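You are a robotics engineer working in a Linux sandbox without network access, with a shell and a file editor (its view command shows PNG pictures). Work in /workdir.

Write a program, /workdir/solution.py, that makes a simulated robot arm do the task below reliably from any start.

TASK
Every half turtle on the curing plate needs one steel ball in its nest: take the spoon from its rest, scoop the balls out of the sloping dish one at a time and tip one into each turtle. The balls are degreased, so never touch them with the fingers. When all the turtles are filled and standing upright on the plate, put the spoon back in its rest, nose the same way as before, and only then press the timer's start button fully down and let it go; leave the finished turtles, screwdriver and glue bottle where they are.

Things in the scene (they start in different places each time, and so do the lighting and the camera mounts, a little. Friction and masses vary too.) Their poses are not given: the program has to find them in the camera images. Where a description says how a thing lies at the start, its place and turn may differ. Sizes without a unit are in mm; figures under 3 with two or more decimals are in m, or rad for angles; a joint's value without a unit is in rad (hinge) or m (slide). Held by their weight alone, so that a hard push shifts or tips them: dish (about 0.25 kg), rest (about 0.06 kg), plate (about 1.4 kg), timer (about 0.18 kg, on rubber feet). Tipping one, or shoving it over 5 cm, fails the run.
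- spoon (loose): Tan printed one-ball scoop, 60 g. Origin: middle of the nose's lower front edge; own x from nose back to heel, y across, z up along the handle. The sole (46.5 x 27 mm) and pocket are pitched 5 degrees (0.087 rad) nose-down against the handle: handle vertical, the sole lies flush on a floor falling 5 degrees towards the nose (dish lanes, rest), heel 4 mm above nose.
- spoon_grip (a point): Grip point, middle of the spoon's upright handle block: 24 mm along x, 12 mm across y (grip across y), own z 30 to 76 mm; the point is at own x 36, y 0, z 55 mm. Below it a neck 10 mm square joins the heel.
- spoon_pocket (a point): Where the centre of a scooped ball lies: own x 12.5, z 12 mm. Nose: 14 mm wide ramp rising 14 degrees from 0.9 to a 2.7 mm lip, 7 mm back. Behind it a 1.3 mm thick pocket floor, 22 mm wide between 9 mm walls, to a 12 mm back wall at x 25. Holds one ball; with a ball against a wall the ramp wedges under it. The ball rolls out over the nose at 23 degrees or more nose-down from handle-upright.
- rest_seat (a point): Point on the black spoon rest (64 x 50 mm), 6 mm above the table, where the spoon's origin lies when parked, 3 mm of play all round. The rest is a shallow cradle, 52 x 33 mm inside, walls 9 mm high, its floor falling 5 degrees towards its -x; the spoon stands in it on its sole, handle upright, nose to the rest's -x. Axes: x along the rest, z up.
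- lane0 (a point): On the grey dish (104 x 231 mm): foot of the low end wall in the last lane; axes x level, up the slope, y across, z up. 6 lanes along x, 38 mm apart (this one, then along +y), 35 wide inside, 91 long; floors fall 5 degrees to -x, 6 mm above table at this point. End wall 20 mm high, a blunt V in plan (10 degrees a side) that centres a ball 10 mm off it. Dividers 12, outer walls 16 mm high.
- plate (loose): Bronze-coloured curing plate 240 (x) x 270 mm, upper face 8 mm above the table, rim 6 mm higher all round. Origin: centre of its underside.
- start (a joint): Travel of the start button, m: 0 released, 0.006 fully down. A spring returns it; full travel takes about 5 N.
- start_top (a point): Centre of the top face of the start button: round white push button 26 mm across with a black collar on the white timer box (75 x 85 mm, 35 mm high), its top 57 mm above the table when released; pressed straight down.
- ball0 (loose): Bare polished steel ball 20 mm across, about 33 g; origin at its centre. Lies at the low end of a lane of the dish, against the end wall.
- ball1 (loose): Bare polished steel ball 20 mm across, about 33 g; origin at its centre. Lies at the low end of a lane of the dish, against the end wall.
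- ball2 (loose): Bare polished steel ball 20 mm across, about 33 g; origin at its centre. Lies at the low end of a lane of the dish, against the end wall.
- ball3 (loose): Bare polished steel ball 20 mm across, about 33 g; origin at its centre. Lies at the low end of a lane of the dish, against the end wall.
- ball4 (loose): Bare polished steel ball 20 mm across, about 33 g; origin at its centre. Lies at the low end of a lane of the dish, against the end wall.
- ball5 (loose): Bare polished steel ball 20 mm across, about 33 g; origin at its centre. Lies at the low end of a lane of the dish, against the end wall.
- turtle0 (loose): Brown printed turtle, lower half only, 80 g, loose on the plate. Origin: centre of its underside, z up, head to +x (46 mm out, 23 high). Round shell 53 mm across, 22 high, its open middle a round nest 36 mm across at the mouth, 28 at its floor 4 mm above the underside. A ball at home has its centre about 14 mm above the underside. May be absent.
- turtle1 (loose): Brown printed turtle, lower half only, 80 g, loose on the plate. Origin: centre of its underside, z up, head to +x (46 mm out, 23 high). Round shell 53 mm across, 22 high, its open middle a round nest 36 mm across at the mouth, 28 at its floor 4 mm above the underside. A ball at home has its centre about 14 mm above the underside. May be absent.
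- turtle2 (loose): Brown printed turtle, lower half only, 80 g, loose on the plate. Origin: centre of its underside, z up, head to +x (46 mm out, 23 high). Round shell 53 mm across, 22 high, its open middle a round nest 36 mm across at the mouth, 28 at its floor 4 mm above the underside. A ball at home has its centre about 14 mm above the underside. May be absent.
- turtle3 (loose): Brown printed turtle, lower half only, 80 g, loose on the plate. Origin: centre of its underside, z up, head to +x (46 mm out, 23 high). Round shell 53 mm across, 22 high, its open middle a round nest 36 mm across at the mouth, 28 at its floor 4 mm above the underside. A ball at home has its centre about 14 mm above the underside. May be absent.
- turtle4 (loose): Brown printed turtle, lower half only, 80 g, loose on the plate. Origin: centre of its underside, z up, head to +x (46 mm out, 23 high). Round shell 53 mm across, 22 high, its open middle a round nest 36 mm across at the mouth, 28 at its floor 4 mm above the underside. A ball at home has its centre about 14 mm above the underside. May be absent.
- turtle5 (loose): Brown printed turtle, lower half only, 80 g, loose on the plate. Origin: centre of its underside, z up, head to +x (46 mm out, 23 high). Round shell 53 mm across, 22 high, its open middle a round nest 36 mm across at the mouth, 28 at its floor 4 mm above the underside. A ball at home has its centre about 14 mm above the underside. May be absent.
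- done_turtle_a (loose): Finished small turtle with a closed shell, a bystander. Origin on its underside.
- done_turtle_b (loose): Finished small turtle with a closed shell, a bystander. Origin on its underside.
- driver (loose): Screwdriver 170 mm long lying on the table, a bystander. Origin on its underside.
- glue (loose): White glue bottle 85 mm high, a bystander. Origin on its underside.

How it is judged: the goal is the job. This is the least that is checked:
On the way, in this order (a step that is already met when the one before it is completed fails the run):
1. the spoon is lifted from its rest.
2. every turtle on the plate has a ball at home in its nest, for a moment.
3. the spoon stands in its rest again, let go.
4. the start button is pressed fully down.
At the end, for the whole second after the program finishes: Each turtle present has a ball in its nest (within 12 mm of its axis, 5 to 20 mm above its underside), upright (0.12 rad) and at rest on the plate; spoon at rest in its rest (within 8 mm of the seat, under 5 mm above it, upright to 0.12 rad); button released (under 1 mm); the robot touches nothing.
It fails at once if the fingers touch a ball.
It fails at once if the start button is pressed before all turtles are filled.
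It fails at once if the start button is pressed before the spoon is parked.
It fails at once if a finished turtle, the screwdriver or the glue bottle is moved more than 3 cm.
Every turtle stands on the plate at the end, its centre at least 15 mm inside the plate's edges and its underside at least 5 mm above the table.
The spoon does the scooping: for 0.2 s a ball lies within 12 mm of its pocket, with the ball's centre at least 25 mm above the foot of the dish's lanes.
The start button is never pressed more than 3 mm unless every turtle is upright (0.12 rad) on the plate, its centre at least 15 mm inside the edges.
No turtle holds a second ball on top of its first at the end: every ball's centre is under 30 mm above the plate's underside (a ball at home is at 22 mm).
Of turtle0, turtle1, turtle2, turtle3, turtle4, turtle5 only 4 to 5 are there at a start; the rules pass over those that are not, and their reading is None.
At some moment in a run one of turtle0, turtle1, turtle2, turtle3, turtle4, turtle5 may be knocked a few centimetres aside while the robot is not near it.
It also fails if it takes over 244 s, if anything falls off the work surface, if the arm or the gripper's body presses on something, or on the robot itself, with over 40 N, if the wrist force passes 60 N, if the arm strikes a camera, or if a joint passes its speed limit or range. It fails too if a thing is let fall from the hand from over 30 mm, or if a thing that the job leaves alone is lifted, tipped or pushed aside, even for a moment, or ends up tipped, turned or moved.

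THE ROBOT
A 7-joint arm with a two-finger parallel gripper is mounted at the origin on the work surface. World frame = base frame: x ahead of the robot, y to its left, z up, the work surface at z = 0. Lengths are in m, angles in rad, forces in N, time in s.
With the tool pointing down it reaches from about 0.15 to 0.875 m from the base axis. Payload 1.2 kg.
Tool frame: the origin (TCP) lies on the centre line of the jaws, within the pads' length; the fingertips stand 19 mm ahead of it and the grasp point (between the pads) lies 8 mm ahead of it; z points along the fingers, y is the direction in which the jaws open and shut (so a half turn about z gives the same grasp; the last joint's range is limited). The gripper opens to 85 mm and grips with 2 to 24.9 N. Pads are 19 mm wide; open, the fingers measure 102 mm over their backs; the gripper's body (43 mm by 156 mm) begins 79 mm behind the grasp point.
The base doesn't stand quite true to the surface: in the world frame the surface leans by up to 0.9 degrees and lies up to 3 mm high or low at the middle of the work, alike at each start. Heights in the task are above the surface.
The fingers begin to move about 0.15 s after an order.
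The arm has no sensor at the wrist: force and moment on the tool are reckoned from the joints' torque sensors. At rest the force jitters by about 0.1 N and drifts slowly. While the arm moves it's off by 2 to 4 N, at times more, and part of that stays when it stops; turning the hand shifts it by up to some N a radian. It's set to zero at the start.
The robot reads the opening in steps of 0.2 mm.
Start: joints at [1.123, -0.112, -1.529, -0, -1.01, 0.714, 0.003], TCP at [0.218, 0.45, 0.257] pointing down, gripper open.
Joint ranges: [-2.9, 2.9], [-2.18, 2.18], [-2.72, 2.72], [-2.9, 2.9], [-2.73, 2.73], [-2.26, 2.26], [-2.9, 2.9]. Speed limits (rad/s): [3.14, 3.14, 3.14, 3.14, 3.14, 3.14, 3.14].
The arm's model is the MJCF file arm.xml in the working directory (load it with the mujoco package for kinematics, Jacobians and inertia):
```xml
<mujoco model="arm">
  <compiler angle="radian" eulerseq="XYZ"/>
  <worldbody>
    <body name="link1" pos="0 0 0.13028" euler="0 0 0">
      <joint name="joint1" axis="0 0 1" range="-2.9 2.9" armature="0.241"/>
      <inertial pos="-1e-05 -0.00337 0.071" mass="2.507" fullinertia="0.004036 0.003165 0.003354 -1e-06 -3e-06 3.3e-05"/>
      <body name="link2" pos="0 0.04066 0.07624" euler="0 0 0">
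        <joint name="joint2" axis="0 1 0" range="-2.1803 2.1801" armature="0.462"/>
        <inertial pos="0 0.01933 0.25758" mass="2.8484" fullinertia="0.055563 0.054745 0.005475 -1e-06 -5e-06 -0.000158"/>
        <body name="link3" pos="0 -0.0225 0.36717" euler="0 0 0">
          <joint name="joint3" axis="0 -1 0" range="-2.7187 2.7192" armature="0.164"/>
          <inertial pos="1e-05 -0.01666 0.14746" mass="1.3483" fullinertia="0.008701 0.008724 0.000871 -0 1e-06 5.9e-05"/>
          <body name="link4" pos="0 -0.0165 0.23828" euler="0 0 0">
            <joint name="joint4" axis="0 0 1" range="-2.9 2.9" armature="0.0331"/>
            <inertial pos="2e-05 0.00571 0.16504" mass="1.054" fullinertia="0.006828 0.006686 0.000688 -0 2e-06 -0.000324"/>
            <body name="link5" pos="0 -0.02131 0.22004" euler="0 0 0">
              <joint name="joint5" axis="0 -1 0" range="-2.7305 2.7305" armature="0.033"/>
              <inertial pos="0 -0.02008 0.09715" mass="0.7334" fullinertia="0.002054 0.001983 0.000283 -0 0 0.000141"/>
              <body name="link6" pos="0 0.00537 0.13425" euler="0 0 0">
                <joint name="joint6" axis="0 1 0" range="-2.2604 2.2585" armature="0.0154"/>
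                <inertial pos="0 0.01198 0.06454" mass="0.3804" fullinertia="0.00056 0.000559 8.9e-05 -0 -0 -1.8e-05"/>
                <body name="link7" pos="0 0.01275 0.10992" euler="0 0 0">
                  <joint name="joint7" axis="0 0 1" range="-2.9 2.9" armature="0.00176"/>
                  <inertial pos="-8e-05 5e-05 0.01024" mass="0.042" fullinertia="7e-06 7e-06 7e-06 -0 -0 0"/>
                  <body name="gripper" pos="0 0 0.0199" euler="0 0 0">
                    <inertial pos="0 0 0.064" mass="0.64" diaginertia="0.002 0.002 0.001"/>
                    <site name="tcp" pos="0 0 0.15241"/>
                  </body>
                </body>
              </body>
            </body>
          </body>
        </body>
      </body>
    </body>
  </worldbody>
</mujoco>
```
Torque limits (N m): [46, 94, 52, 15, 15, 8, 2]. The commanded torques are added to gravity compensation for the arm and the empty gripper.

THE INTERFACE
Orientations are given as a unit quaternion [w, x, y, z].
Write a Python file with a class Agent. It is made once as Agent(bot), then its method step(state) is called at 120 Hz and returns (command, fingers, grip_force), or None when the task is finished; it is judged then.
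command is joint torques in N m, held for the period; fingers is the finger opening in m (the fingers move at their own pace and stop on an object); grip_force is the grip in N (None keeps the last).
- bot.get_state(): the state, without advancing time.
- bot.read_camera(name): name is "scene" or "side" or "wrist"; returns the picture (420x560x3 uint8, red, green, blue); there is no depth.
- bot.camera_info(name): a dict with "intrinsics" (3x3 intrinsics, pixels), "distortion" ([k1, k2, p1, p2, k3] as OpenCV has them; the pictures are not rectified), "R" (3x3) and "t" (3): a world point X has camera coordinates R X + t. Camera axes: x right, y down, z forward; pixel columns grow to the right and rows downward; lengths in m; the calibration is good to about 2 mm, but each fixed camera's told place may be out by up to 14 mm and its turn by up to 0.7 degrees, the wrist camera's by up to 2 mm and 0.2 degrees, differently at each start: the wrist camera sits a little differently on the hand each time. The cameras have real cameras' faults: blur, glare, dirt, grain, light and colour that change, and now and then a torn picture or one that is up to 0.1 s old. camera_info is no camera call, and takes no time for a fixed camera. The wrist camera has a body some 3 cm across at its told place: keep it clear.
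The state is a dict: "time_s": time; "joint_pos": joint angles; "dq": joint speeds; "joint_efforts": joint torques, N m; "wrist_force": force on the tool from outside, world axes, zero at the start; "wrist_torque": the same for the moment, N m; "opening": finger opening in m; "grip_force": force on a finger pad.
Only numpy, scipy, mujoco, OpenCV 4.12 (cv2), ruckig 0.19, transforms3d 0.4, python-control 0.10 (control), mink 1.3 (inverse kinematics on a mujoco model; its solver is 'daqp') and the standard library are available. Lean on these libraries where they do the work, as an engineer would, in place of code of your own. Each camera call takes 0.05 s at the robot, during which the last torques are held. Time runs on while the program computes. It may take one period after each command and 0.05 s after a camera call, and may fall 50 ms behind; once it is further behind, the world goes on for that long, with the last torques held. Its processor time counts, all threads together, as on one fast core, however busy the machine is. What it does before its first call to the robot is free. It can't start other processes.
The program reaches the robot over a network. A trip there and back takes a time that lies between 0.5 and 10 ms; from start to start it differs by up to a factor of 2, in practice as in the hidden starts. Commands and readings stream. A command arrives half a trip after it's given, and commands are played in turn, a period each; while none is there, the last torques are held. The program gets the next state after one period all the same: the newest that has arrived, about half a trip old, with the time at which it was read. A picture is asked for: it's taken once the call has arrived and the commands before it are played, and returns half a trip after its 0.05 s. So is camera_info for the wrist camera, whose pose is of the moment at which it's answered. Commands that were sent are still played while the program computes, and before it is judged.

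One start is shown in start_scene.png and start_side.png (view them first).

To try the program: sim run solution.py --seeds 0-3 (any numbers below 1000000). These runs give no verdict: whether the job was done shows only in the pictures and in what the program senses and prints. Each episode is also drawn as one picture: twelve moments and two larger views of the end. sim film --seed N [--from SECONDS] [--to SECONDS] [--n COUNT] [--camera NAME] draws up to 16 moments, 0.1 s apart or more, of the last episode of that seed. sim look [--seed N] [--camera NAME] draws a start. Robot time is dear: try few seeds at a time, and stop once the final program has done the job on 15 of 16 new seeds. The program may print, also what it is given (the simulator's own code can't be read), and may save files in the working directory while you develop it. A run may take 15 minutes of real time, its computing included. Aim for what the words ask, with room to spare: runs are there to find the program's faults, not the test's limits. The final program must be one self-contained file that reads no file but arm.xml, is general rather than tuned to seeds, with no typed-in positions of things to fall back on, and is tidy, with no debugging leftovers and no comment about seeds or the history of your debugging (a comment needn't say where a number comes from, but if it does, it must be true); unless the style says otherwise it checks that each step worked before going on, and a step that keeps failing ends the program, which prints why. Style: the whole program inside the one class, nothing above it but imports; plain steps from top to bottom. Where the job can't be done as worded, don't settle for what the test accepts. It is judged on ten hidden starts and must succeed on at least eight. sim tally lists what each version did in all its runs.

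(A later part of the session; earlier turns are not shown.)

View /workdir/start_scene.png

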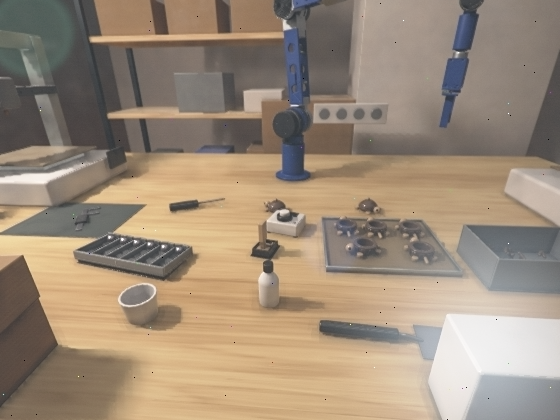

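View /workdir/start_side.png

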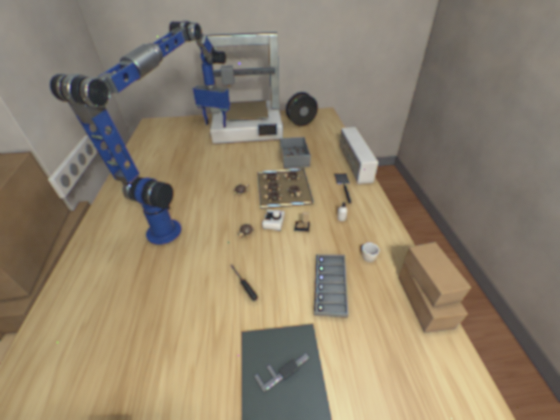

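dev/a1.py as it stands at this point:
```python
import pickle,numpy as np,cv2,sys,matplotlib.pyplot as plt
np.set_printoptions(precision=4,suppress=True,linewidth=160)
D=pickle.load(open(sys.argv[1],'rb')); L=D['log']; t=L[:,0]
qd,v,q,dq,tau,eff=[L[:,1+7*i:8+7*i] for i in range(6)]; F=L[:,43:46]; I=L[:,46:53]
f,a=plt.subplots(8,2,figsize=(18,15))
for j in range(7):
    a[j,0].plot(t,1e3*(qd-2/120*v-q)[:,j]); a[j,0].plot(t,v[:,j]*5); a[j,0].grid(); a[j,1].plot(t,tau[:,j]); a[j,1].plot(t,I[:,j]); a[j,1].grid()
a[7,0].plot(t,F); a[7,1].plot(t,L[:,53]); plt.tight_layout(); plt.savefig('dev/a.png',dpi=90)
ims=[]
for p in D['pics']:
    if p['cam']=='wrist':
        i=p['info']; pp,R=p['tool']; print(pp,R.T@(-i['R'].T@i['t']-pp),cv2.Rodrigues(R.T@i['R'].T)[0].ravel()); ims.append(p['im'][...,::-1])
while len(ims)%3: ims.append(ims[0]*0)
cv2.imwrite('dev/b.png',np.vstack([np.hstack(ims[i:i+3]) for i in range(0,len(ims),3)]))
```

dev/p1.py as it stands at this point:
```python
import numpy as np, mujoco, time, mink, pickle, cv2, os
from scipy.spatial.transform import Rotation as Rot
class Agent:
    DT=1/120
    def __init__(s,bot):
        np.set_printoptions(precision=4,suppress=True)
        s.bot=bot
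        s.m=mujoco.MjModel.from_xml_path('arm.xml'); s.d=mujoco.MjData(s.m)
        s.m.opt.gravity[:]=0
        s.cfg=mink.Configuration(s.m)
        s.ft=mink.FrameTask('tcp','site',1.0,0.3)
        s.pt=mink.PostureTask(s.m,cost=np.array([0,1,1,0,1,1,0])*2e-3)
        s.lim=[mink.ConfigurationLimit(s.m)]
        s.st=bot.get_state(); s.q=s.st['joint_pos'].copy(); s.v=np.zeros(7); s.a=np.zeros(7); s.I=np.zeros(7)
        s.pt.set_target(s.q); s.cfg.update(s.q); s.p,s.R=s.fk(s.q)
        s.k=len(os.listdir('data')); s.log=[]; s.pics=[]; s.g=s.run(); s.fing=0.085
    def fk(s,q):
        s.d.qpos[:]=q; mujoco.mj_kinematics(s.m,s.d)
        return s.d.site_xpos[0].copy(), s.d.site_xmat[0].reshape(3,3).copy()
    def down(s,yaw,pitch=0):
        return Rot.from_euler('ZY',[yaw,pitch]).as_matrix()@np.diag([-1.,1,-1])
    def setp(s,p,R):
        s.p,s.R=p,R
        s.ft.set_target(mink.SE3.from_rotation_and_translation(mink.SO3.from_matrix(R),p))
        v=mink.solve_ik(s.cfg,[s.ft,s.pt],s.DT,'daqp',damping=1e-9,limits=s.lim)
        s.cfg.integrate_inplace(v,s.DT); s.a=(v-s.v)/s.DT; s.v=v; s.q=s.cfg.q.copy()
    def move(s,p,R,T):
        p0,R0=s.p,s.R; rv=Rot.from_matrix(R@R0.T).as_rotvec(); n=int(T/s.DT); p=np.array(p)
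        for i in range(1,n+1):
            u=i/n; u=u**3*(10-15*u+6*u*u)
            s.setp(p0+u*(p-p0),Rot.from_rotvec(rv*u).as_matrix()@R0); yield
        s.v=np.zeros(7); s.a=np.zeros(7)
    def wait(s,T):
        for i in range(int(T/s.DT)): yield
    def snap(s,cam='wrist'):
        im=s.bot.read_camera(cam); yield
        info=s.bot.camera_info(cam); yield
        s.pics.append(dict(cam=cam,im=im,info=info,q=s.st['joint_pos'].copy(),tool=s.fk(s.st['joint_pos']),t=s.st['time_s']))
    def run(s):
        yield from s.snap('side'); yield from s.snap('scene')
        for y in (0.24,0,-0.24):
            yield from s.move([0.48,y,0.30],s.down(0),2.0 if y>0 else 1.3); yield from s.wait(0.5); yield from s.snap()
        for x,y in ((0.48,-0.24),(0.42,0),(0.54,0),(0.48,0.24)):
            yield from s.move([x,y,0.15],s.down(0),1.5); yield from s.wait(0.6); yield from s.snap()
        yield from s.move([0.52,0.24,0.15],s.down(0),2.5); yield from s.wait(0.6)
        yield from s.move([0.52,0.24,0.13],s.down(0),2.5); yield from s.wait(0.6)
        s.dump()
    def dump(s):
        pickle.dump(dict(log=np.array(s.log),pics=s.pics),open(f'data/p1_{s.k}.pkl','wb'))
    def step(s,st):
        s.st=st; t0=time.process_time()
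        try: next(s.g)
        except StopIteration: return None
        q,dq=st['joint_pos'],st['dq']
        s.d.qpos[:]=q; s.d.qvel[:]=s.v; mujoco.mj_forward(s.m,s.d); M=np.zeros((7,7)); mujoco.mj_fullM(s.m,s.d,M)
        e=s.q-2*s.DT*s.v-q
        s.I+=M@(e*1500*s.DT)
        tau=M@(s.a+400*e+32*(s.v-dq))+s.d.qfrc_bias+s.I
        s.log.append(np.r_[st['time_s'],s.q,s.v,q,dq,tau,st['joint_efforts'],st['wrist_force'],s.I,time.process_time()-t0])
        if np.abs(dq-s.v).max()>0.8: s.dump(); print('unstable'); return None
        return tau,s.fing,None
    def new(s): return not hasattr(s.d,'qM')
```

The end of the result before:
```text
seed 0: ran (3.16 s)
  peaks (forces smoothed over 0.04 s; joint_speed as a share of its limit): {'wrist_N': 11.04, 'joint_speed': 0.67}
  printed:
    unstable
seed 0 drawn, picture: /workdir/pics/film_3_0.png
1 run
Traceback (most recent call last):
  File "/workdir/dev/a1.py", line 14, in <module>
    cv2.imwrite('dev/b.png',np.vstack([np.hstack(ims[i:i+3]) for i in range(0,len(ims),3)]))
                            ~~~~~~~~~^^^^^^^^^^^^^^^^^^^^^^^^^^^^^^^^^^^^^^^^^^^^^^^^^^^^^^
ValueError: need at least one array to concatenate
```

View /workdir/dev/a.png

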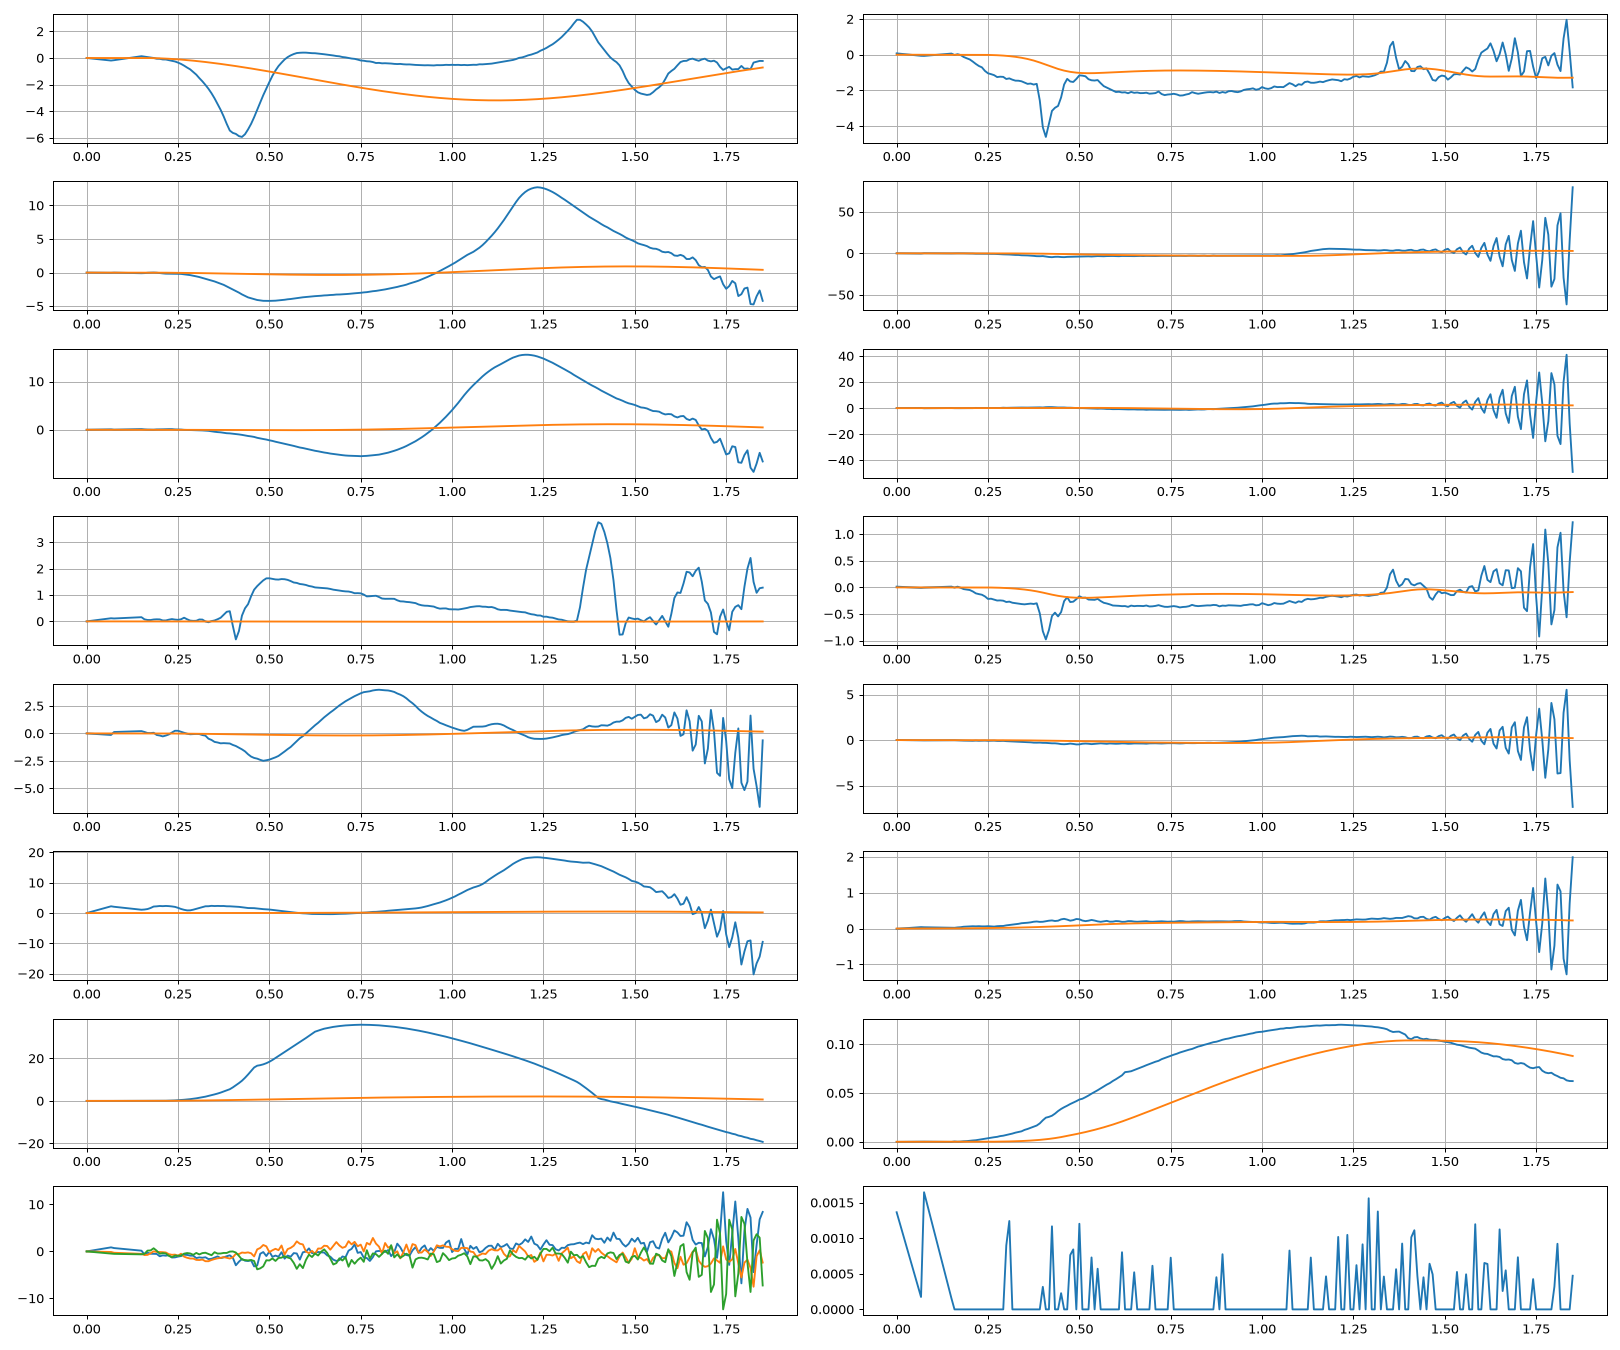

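```bash
cd /workdir; python - <<'E'
s=open('dev/p1.py').read()
s=s.replace("s.I+=M@(e*1500*s.DT)","KP=np.array([350,600,300,50,60,25,3.]); KD=np.array([13,25,10,1.8,2,0.85,0.09]); s.I+=KP*e*4*s.DT")
s=s.replace("tau=M@(s.a+400*e+32*(s.v-dq))+","tau=M@s.a+KP*e+KD*(s.v-dq)+")
open('dev/p1.py','w').write(s)
E
rm dev/a.png; sim run dev/p1.py --seeds 0; python dev/a1.py data/p1_1.pkl
```

View /workdir/dev/a.png

View /workdir/dev/b.png

```text
seed 0: ran (22.8 s)
  peaks (forces smoothed over 0.04 s; joint_speed as a share of its limit): {'wrist_N': 1.83, 'joint_speed': 0.27}
seed 0 drawn, picture: /workdir/pics/film_4_0.png
1 run
[0.4806 0.2419 0.3016] [-0.0789  0.0084 -0.1329] [-0.2341  0.2316 -1.5581]
[ 0.4804 -0.0004  0.2995] [-0.0787  0.0089 -0.1329] [-0.2341  0.2318 -1.5592]
[ 0.4817 -0.2389  0.3011] [-0.0785  0.0085 -0.1329] [-0.2341  0.2317 -1.5586]
[ 0.4808 -0.2409  0.1501] [-0.079   0.0096 -0.1329] [-0.2339  0.2319 -1.5602]
[0.4193 0.0003 0.1499] [-0.0787  0.0088 -0.1329] [-0.2338  0.2313 -1.5584]
[0.5417 0.0002 0.152 ] [-0.0787  0.0088 -0.1329] [-0.2341  0.2318 -1.5588]
[0.4799 0.2402 0.1501] [-0.0785  0.0092 -0.1329] [-0.2341  0.2318 -1.5592]
```

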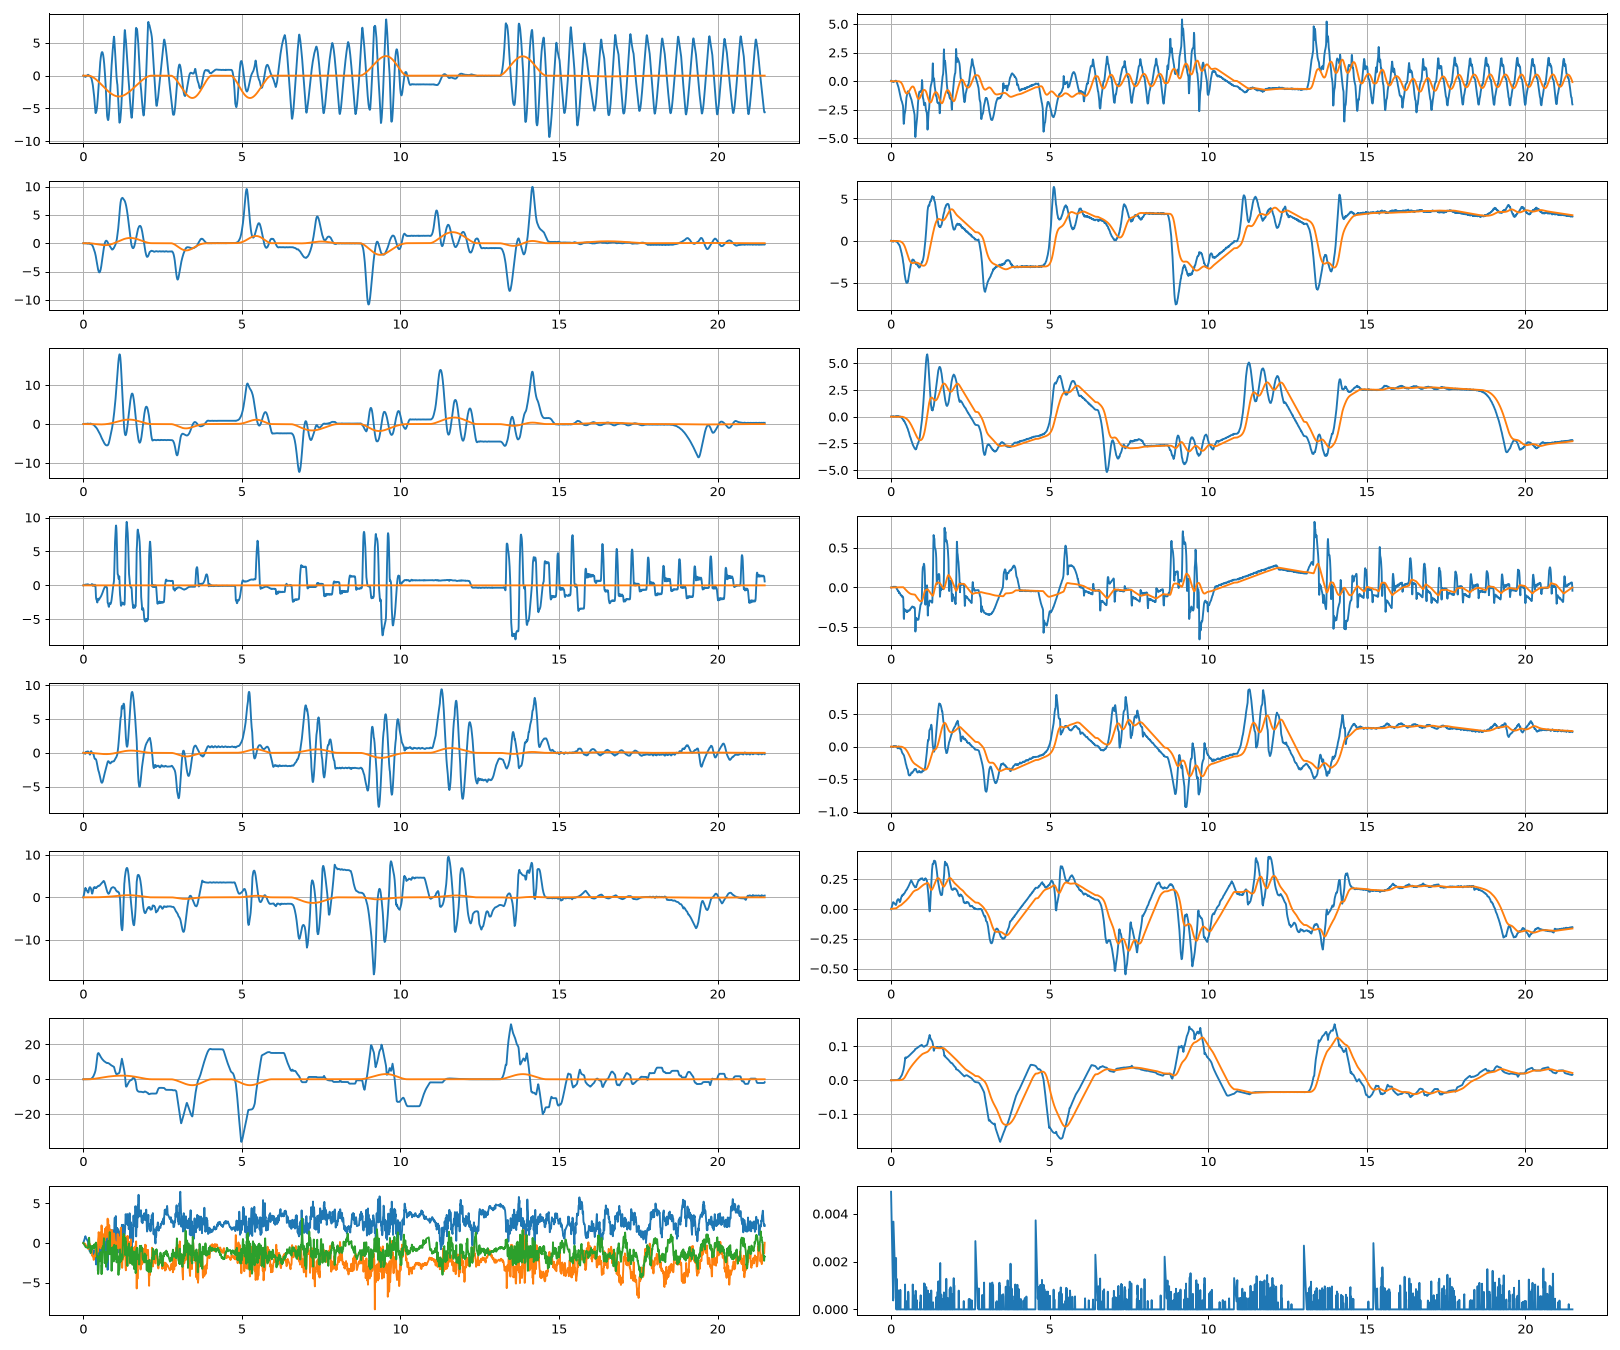

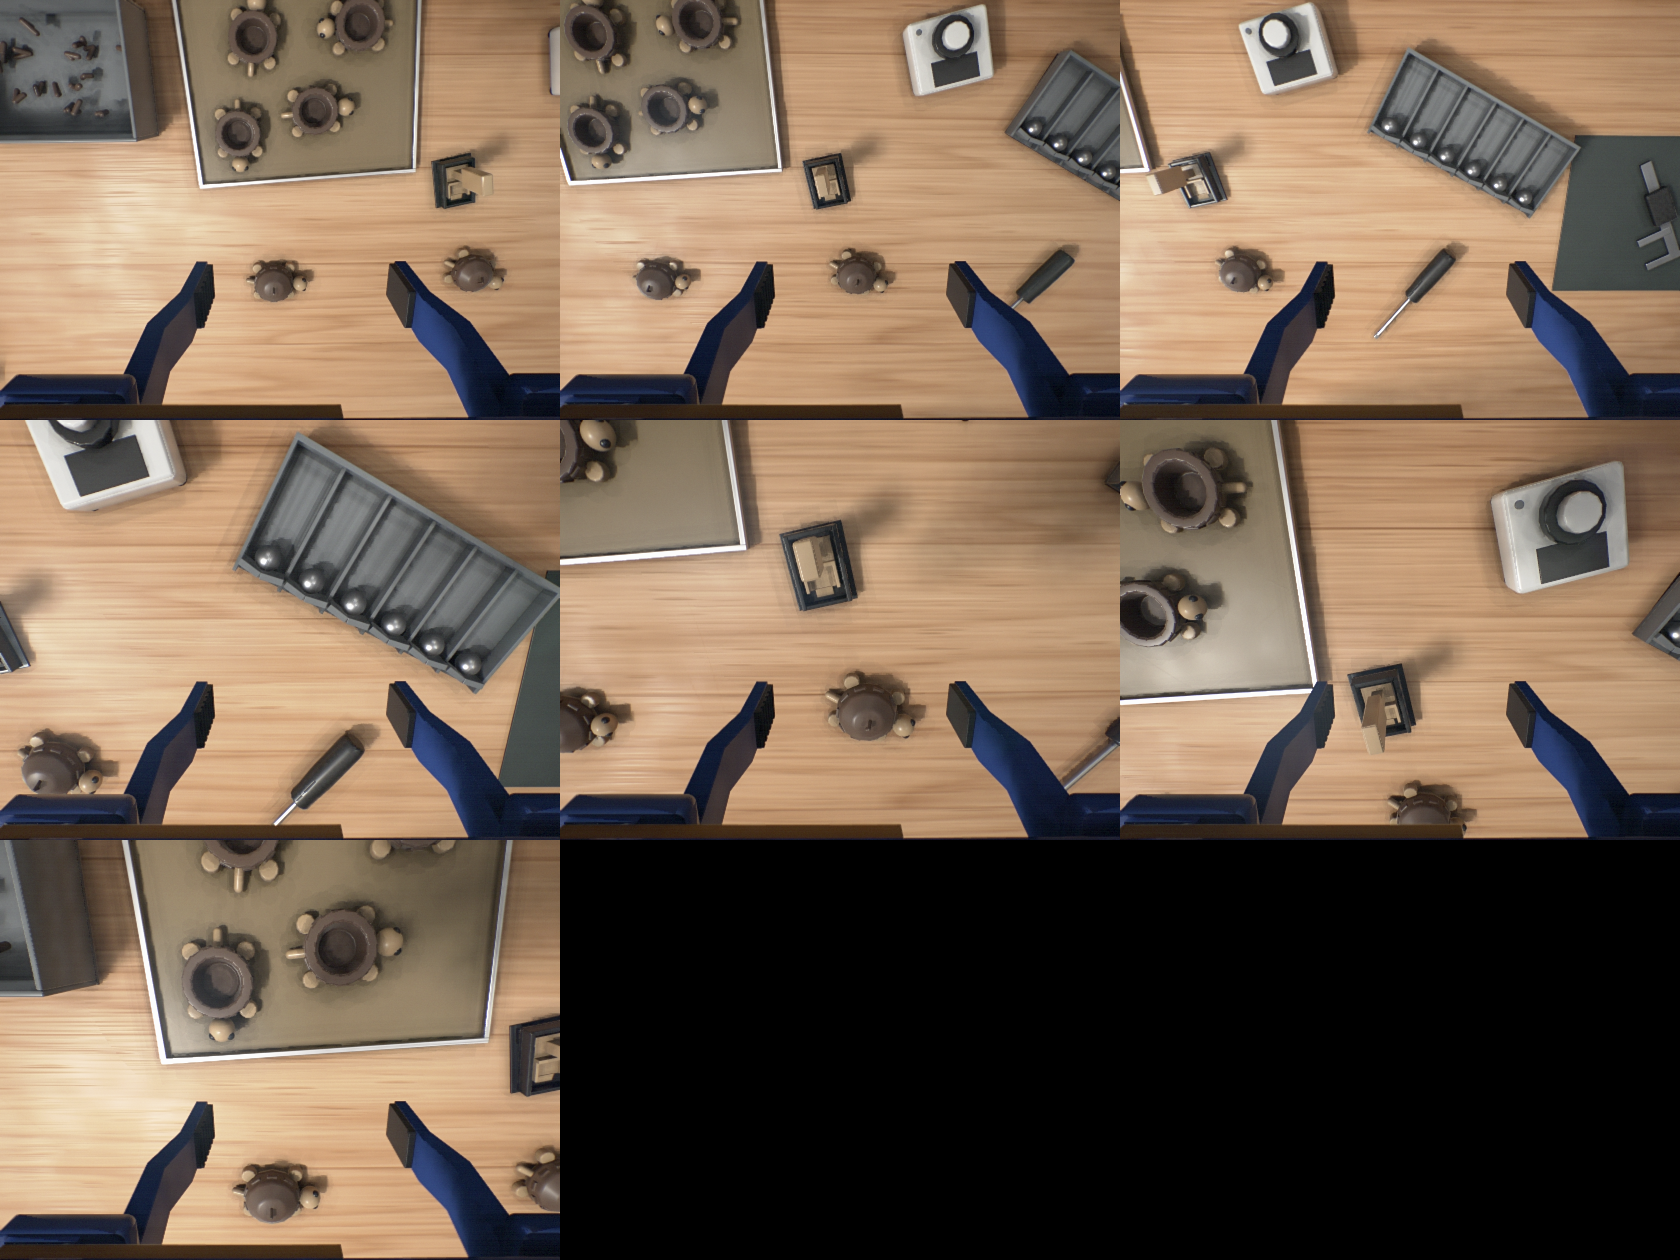

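```bash
cd /workdir; cat > dev/a2.py <<'E'
import pickle,numpy as np,cv2,sys,matplotlib.pyplot as plt,mujoco
np.set_printoptions(precision=3,suppress=True,linewidth=160)
m=mujoco.MjModel.from_xml_path('arm.xml'); d=mujoco.MjData(m)
f,a=plt.subplots(7,3,figsize=(20,15))
def ld(n):
    L=pickle.load(open(n,'rb'))['log']; t=L[:,0]
    qd,v,q,dq,tau,eff=[L[:,1+7*i:8+7*i] for i in range(6)]
    G=[]
    for x in q: d.qpos[:]=x; mujoco.mj_forward(m,d); G.append(d.qfrc_bias.copy())
    return t,q,dq,tau,eff-np.array(G),np.array(G)
t,q,dq,tau,eff,G=ld('data/p1_0.pkl'); M=np.zeros((7,7)); mujoco.mj_fullM(m,d,M); print(M)
k=t>1.6
for j in range(7):
    a[j,0].plot(t[k],dq[k,j],'.-'); a[j,0].plot(t[k][1:]-1/240,np.diff(q[k,j])*120,'.-'); b=a[j,0].twinx(); b.plot(t[k],tau[k,j],'k.-'); b.plot(t[k],eff[k,j],'r.-')
t,q,dq,tau,eff,G=ld('data/p1_1.pkl')
for j in range(7):
    a[j,1].plot(dq[:,j],(tau-eff)[:,j],'.',ms=2)
    k=(t>14)&(t<17); a[j,2].plot(t[k],tau[k,j],'k'); a[j,2].plot(t[k],eff[k,j],'r'); a[j,2].twinx().plot(t[k],dq[k,j])
print(G.min(0),G.max(0)); print(np.unique(np.round(np.diff(t),4),return_counts=True))
plt.tight_layout(); plt.savefig('dev/a.png',dpi=90)
E
python dev/a2.py
```

View /workdir/dev/a.png

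```text
[[ 0.949 -0.036  0.     0.176  0.003 -0.    -0.001]
 [-0.036  2.011 -0.746  0.017 -0.01  -0.029 -0.   ]
 [ 0.    -0.746  0.917 -0.015  0.123 -0.027  0.   ]
 [ 0.176  0.017 -0.015  0.116 -0.002 -0.    -0.   ]
 [ 0.003 -0.01   0.123 -0.002  0.118 -0.043  0.   ]
 [-0.    -0.029 -0.027 -0.    -0.043  0.044 -0.   ]
 [-0.001 -0.     0.    -0.     0.    -0.     0.003]]
[  0.    -17.838  15.161  -0.3     0.979  -0.031  -0.   ] [ 0.    -8.805 15.509 -0.249  1.538  0.038  0.   ]
(array([0.008, 0.008, 0.017, 0.017, 0.025, 0.067, 0.067, 0.075]), array([1658,  827,    1,    3,    3,    1,    4,    4]))
```

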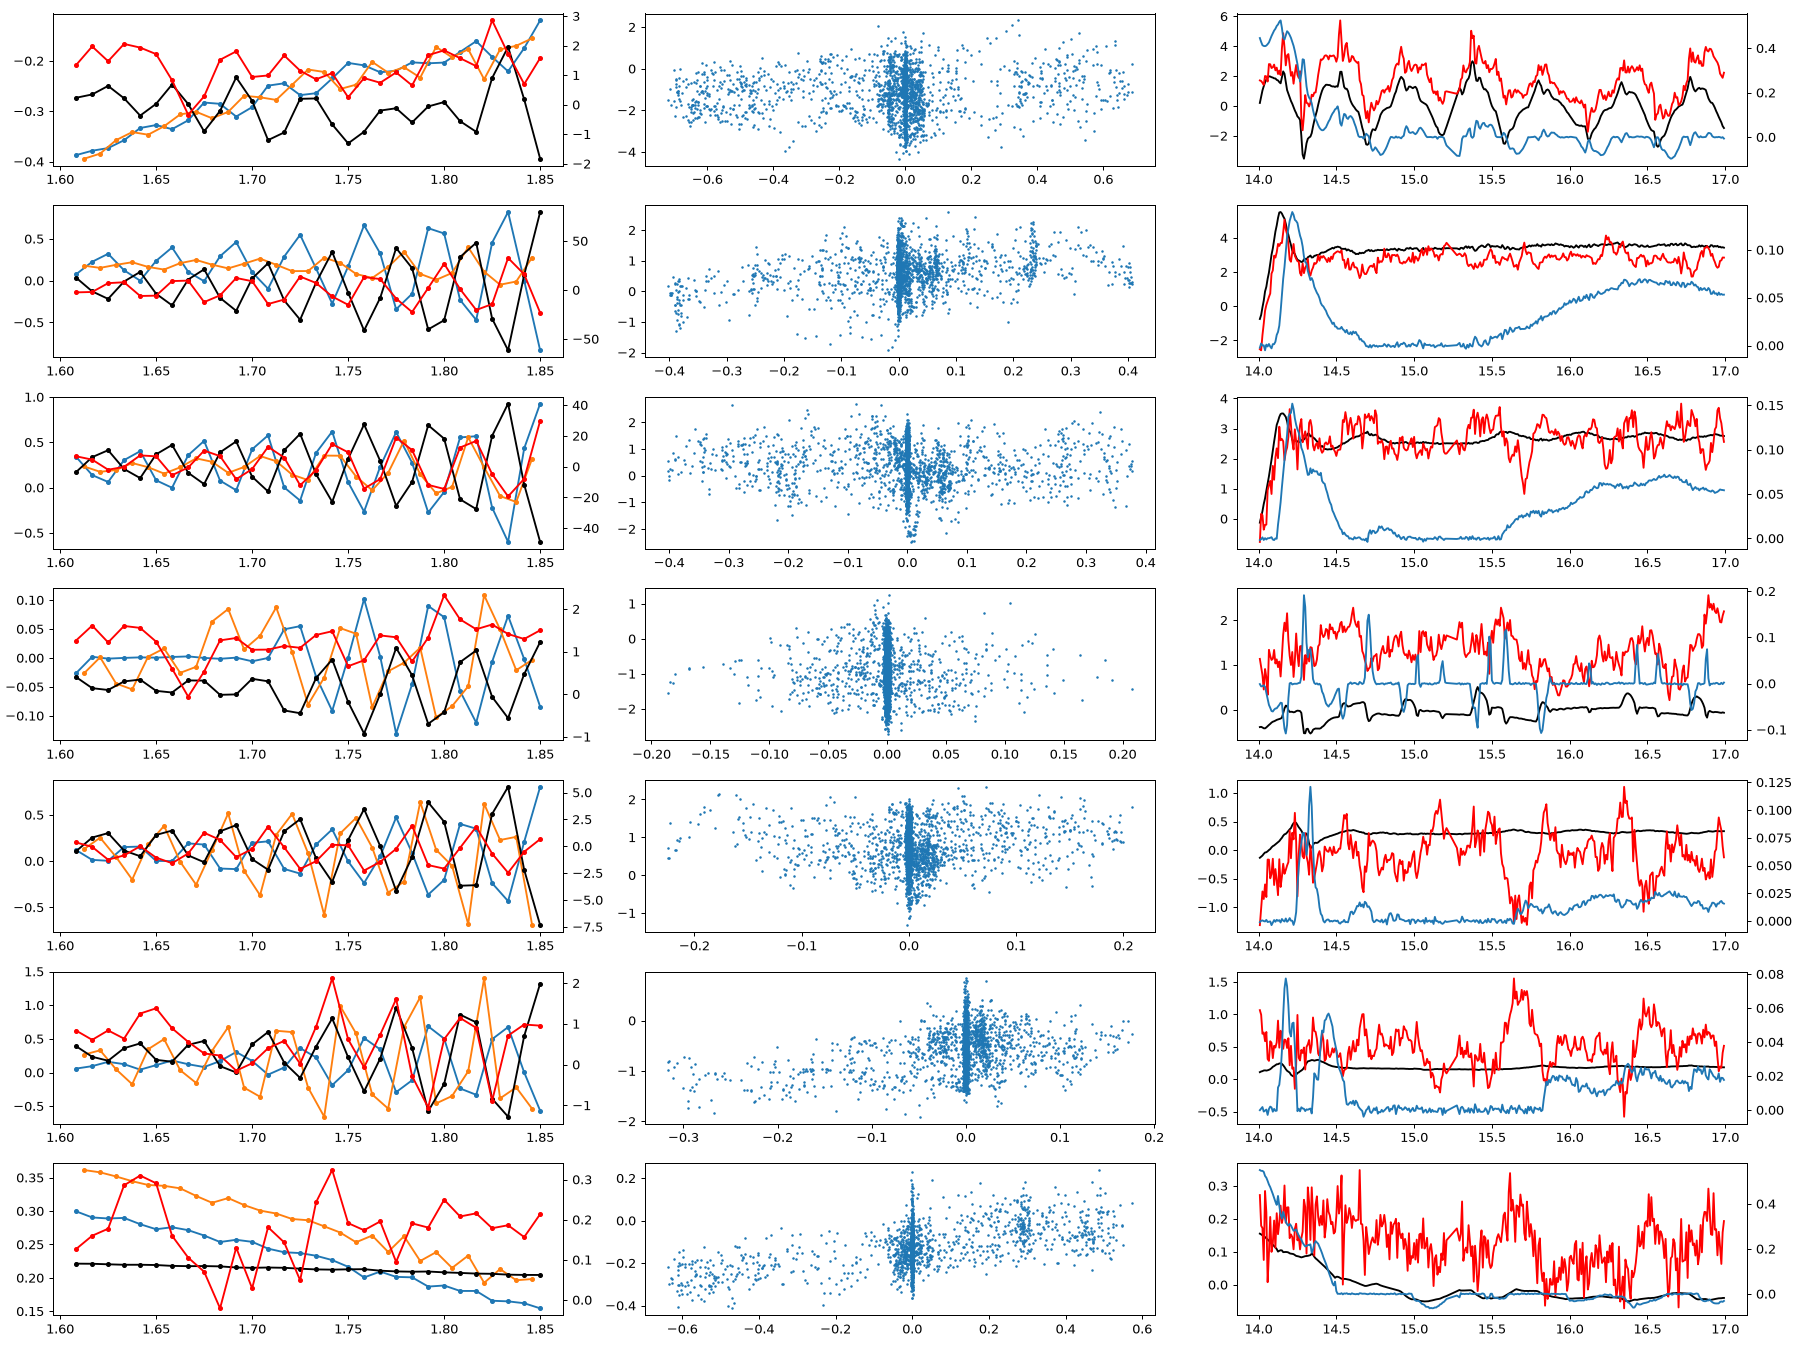

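```bash
cd /workdir; cat > dev/a3.py <<'E'
exec(open('dev/a2.py').read().split("t,q,dq,tau,eff,G=ld('data/p1_0")[0])
from scipy.integrate import cumulative_trapezoid as ct
t,q,dq,tau,eff,G=ld('data/p1_1.pkl')
th=ct(dq,t,axis=0,initial=0)+q[0]
for j in range(7):
    a[j,0].plot(t,1e3*(th-q)[:,j]); a[j,0].grid()
    a[j,1].plot(dq[:,j],tau[:,j],'.',ms=2); a[j,1].grid()
    k=(t>16)&(t<20.5); a[j,2].plot(t[k],1e3*(th[k,j]-th[k,j][0])); a[j,2].plot(t[k],1e3*(q[k,j]-q[k,j][0]));a[j,2].grid()
plt.tight_layout(); plt.savefig('dev/a.png',dpi=90)
E
python dev/a3.py
```

View /workdir/dev/a.png

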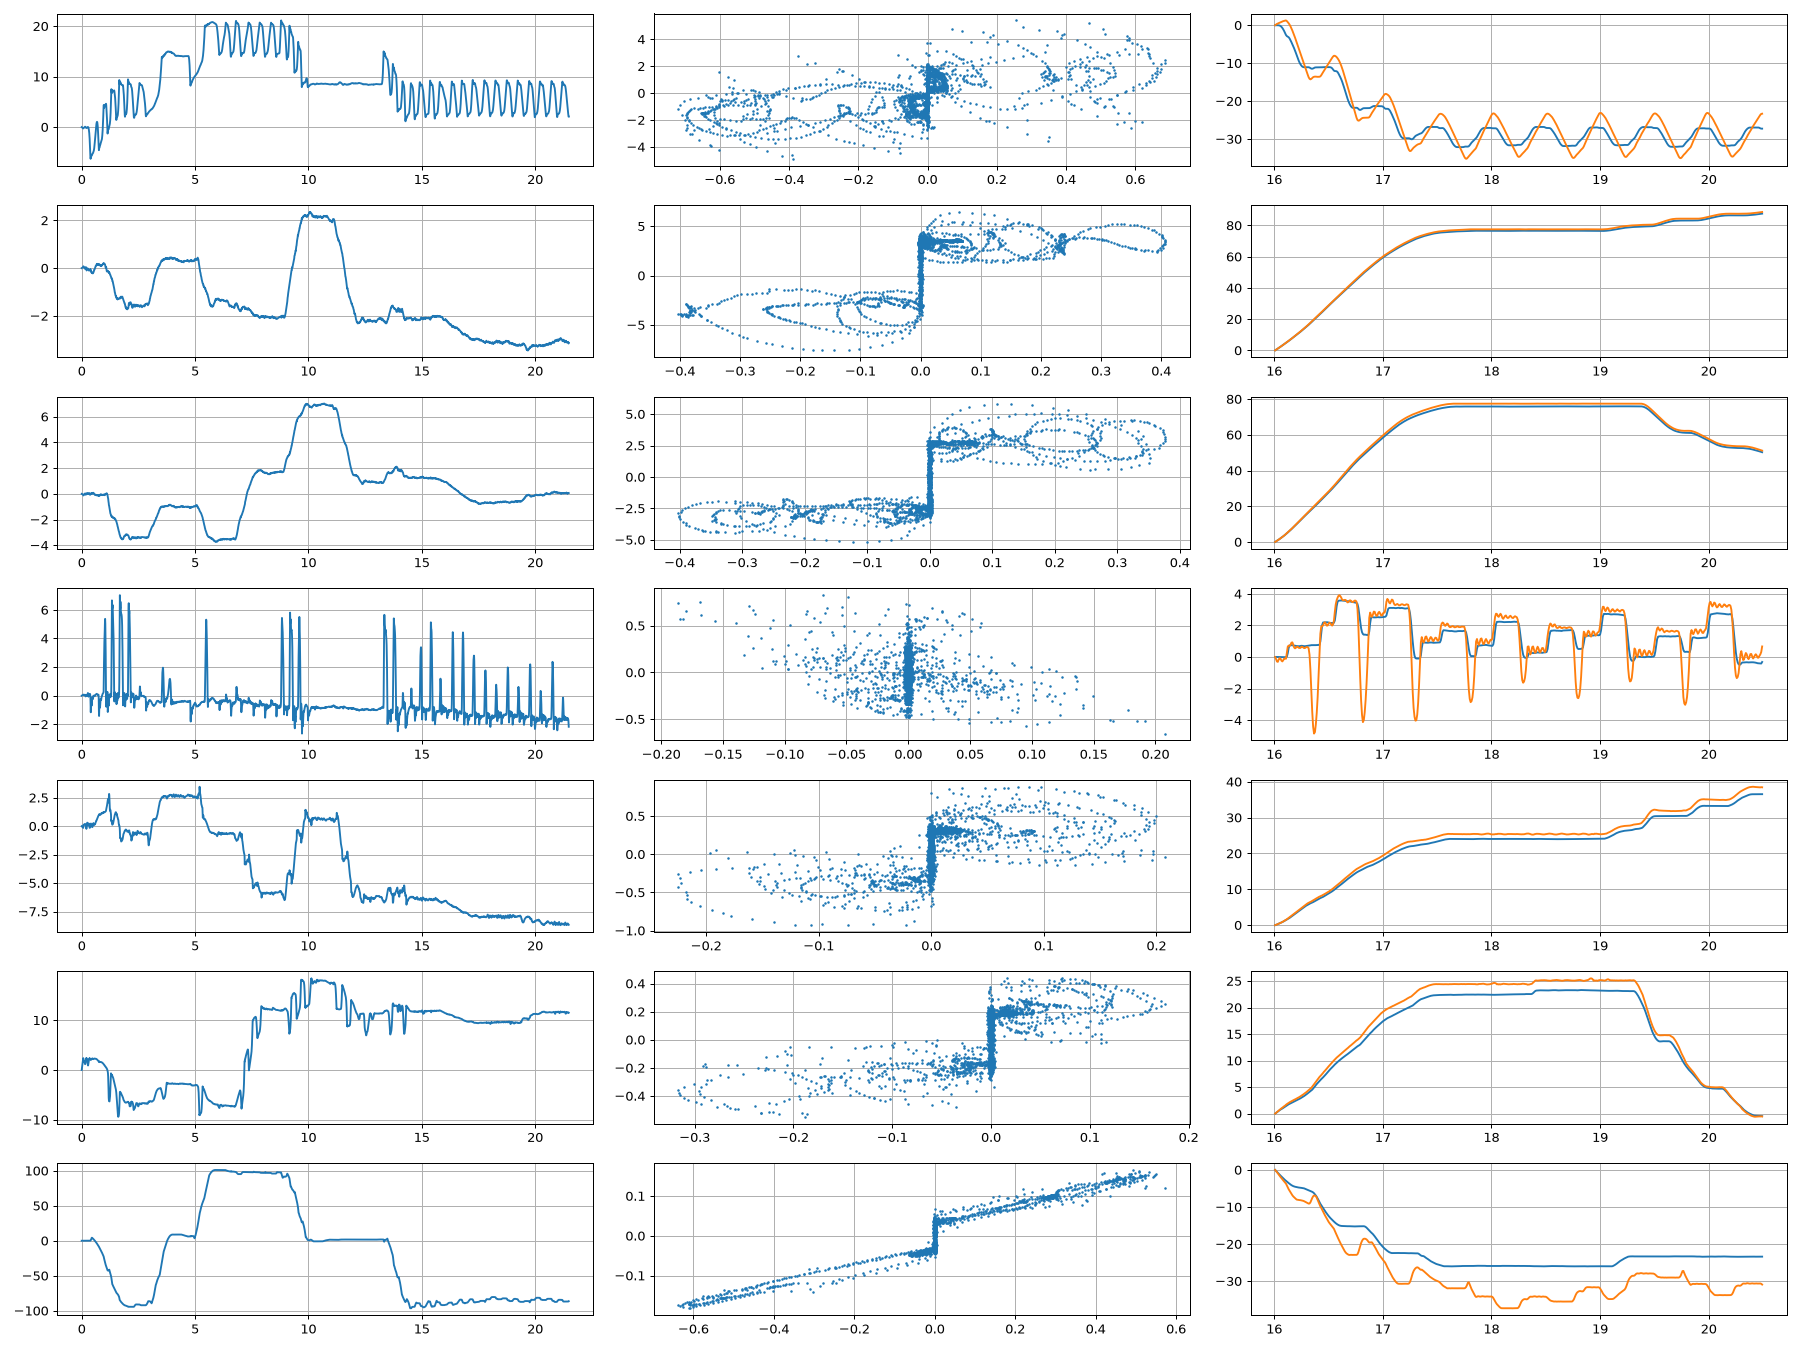

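```bash
cd /workdir; cat > dev/mysim.py <<'E'
import numpy as np, mujoco, pickle
m=mujoco.MjModel.from_xml_path('arm.xml'); d=mujoco.MjData(m); JM=m.dof_armature.copy()
L=pickle.load(open('data/p1_1.pkl','rb'))['log']; QD=L[:,1:8]; V=L[:,8:15]; A=np.vstack([np.zeros(7),np.diff(V,axis=0)*120])
MM=[];G=[]
for q in QD:
    d.qpos[:]=q; mujoco.mj_forward(m,d); M=np.zeros((7,7)); mujoco.mj_fullM(m,d,M); MM.append(M); G.append(d.qfrc_bias.copy())
MM=np.array(MM); G=np.array(G); ML=MM-np.diag(JM)[None]; MLi=np.linalg.inv(ML)
JAC=[]
for q in QD:
    d.qpos[:]=q; mujoco.mj_forward(m,d); j=np.zeros((3,7)); mujoco.mj_jac(m,d,j,None,d.site_xpos[0]+[0,0,-.06],m.nbody-1); JAC.append(j)
JAC=np.array(JAC)
K=np.array([9000,11000,9000,640,600,300,40.]); FR=np.array([1.0,3.3,2.7,.25,.3,.18,.035]); VIS=np.array([.8,.8,.8,.25,.25,.25,.22])
def sim(ctrl,N,delay,fr,ks,n=len(QD),seed=0,zeta=0.06):
    "N parallel arms; delay in substeps of 1/1920 s"
    rng=np.random.default_rng(seed); S=16; h=1/120/S; k=K*ks[:,None]; c=2*zeta*np.sqrt(K*JM)
    q=np.tile(QD[0],(N,1)); th=q+np.sign(G[0])*.003*(abs(G[0])>.1)+G[0]/k; w=np.zeros((N,7)); v=w.copy(); hist=np.zeros((4,N,7)); out=[]; ar=np.arange(N)
    f=FR*fr[:,None]
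    for i in range(n):
        tau=ctrl(i,q+rng.normal(0,3e-5,(N,7)),w+rng.normal(0,1.5e-3,(N,7))); hist=np.roll(hist,1,0); hist[0]=np.clip(tau,-50,50)
        out.append(q.copy())
        for s in range(S):
            u=hist[(delay-s+S-1)//S,ar]+G[i]
            x=th-q; p=x-np.clip(x,-.003,.003); ts=k*p+c*(w-v)*np.where(p!=0,1,0.004)
            w=w+h*(u-ts-VIS*w)/JM; w=w-np.clip(w,-h*f/JM,h*f/JM)
            v=v+h*(ts-G[i])@MLi[i]; th=th+h*w; q=q+h*v
    return np.array(out)
if __name__=='__main__':
    import matplotlib.pyplot as plt
    KP=np.array([350,600,300,50,60,25,3.]); KD=np.array([13,25,10,1.8,2,0.85,0.09]); N=3; I=np.zeros((N,7))
    def c(i,q,dq):
        e=QD[i]-V[i]/60-q; I[:]+=KP*e*4/120; return MM[i]@A[i]+KP*e+KD*(V[i]-dq)+I
    o=sim(c,N,np.array([10,20,30]),np.ones(N),np.ones(N))
    I[:]=0
    def c(i,q,dq):
        e=QD[i]-V[i]/60-q; I[:]+=e@MM[i]*1500/120; return (A[i]+400*e+32*(V[i]-dq))@MM[i]+I
    o2=sim(c,N,np.array([10,20,30]),np.ones(N),np.ones(N),n=400)
    f,a=plt.subplots(7,4,figsize=(22,13))
    for j in range(7):
        for n in range(3):
            a[j,n].plot(1e3*(QD-V/60-L[:,15:22])[:,j],'k',lw=.6); a[j,n].plot(1e3*(QD-V/60-o[:,n])[:,j],lw=.8)
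        a[j,3].plot(np.diff(o2[:,:,j],axis=0)*120,lw=.6)
    plt.tight_layout(); plt.savefig('dev/a.png',dpi=80)
E
time python dev/mysim.py
```

View /workdir/dev/a.png

```text

real	0m6.542s
user	0m6.649s
sys	0m0.164s
```

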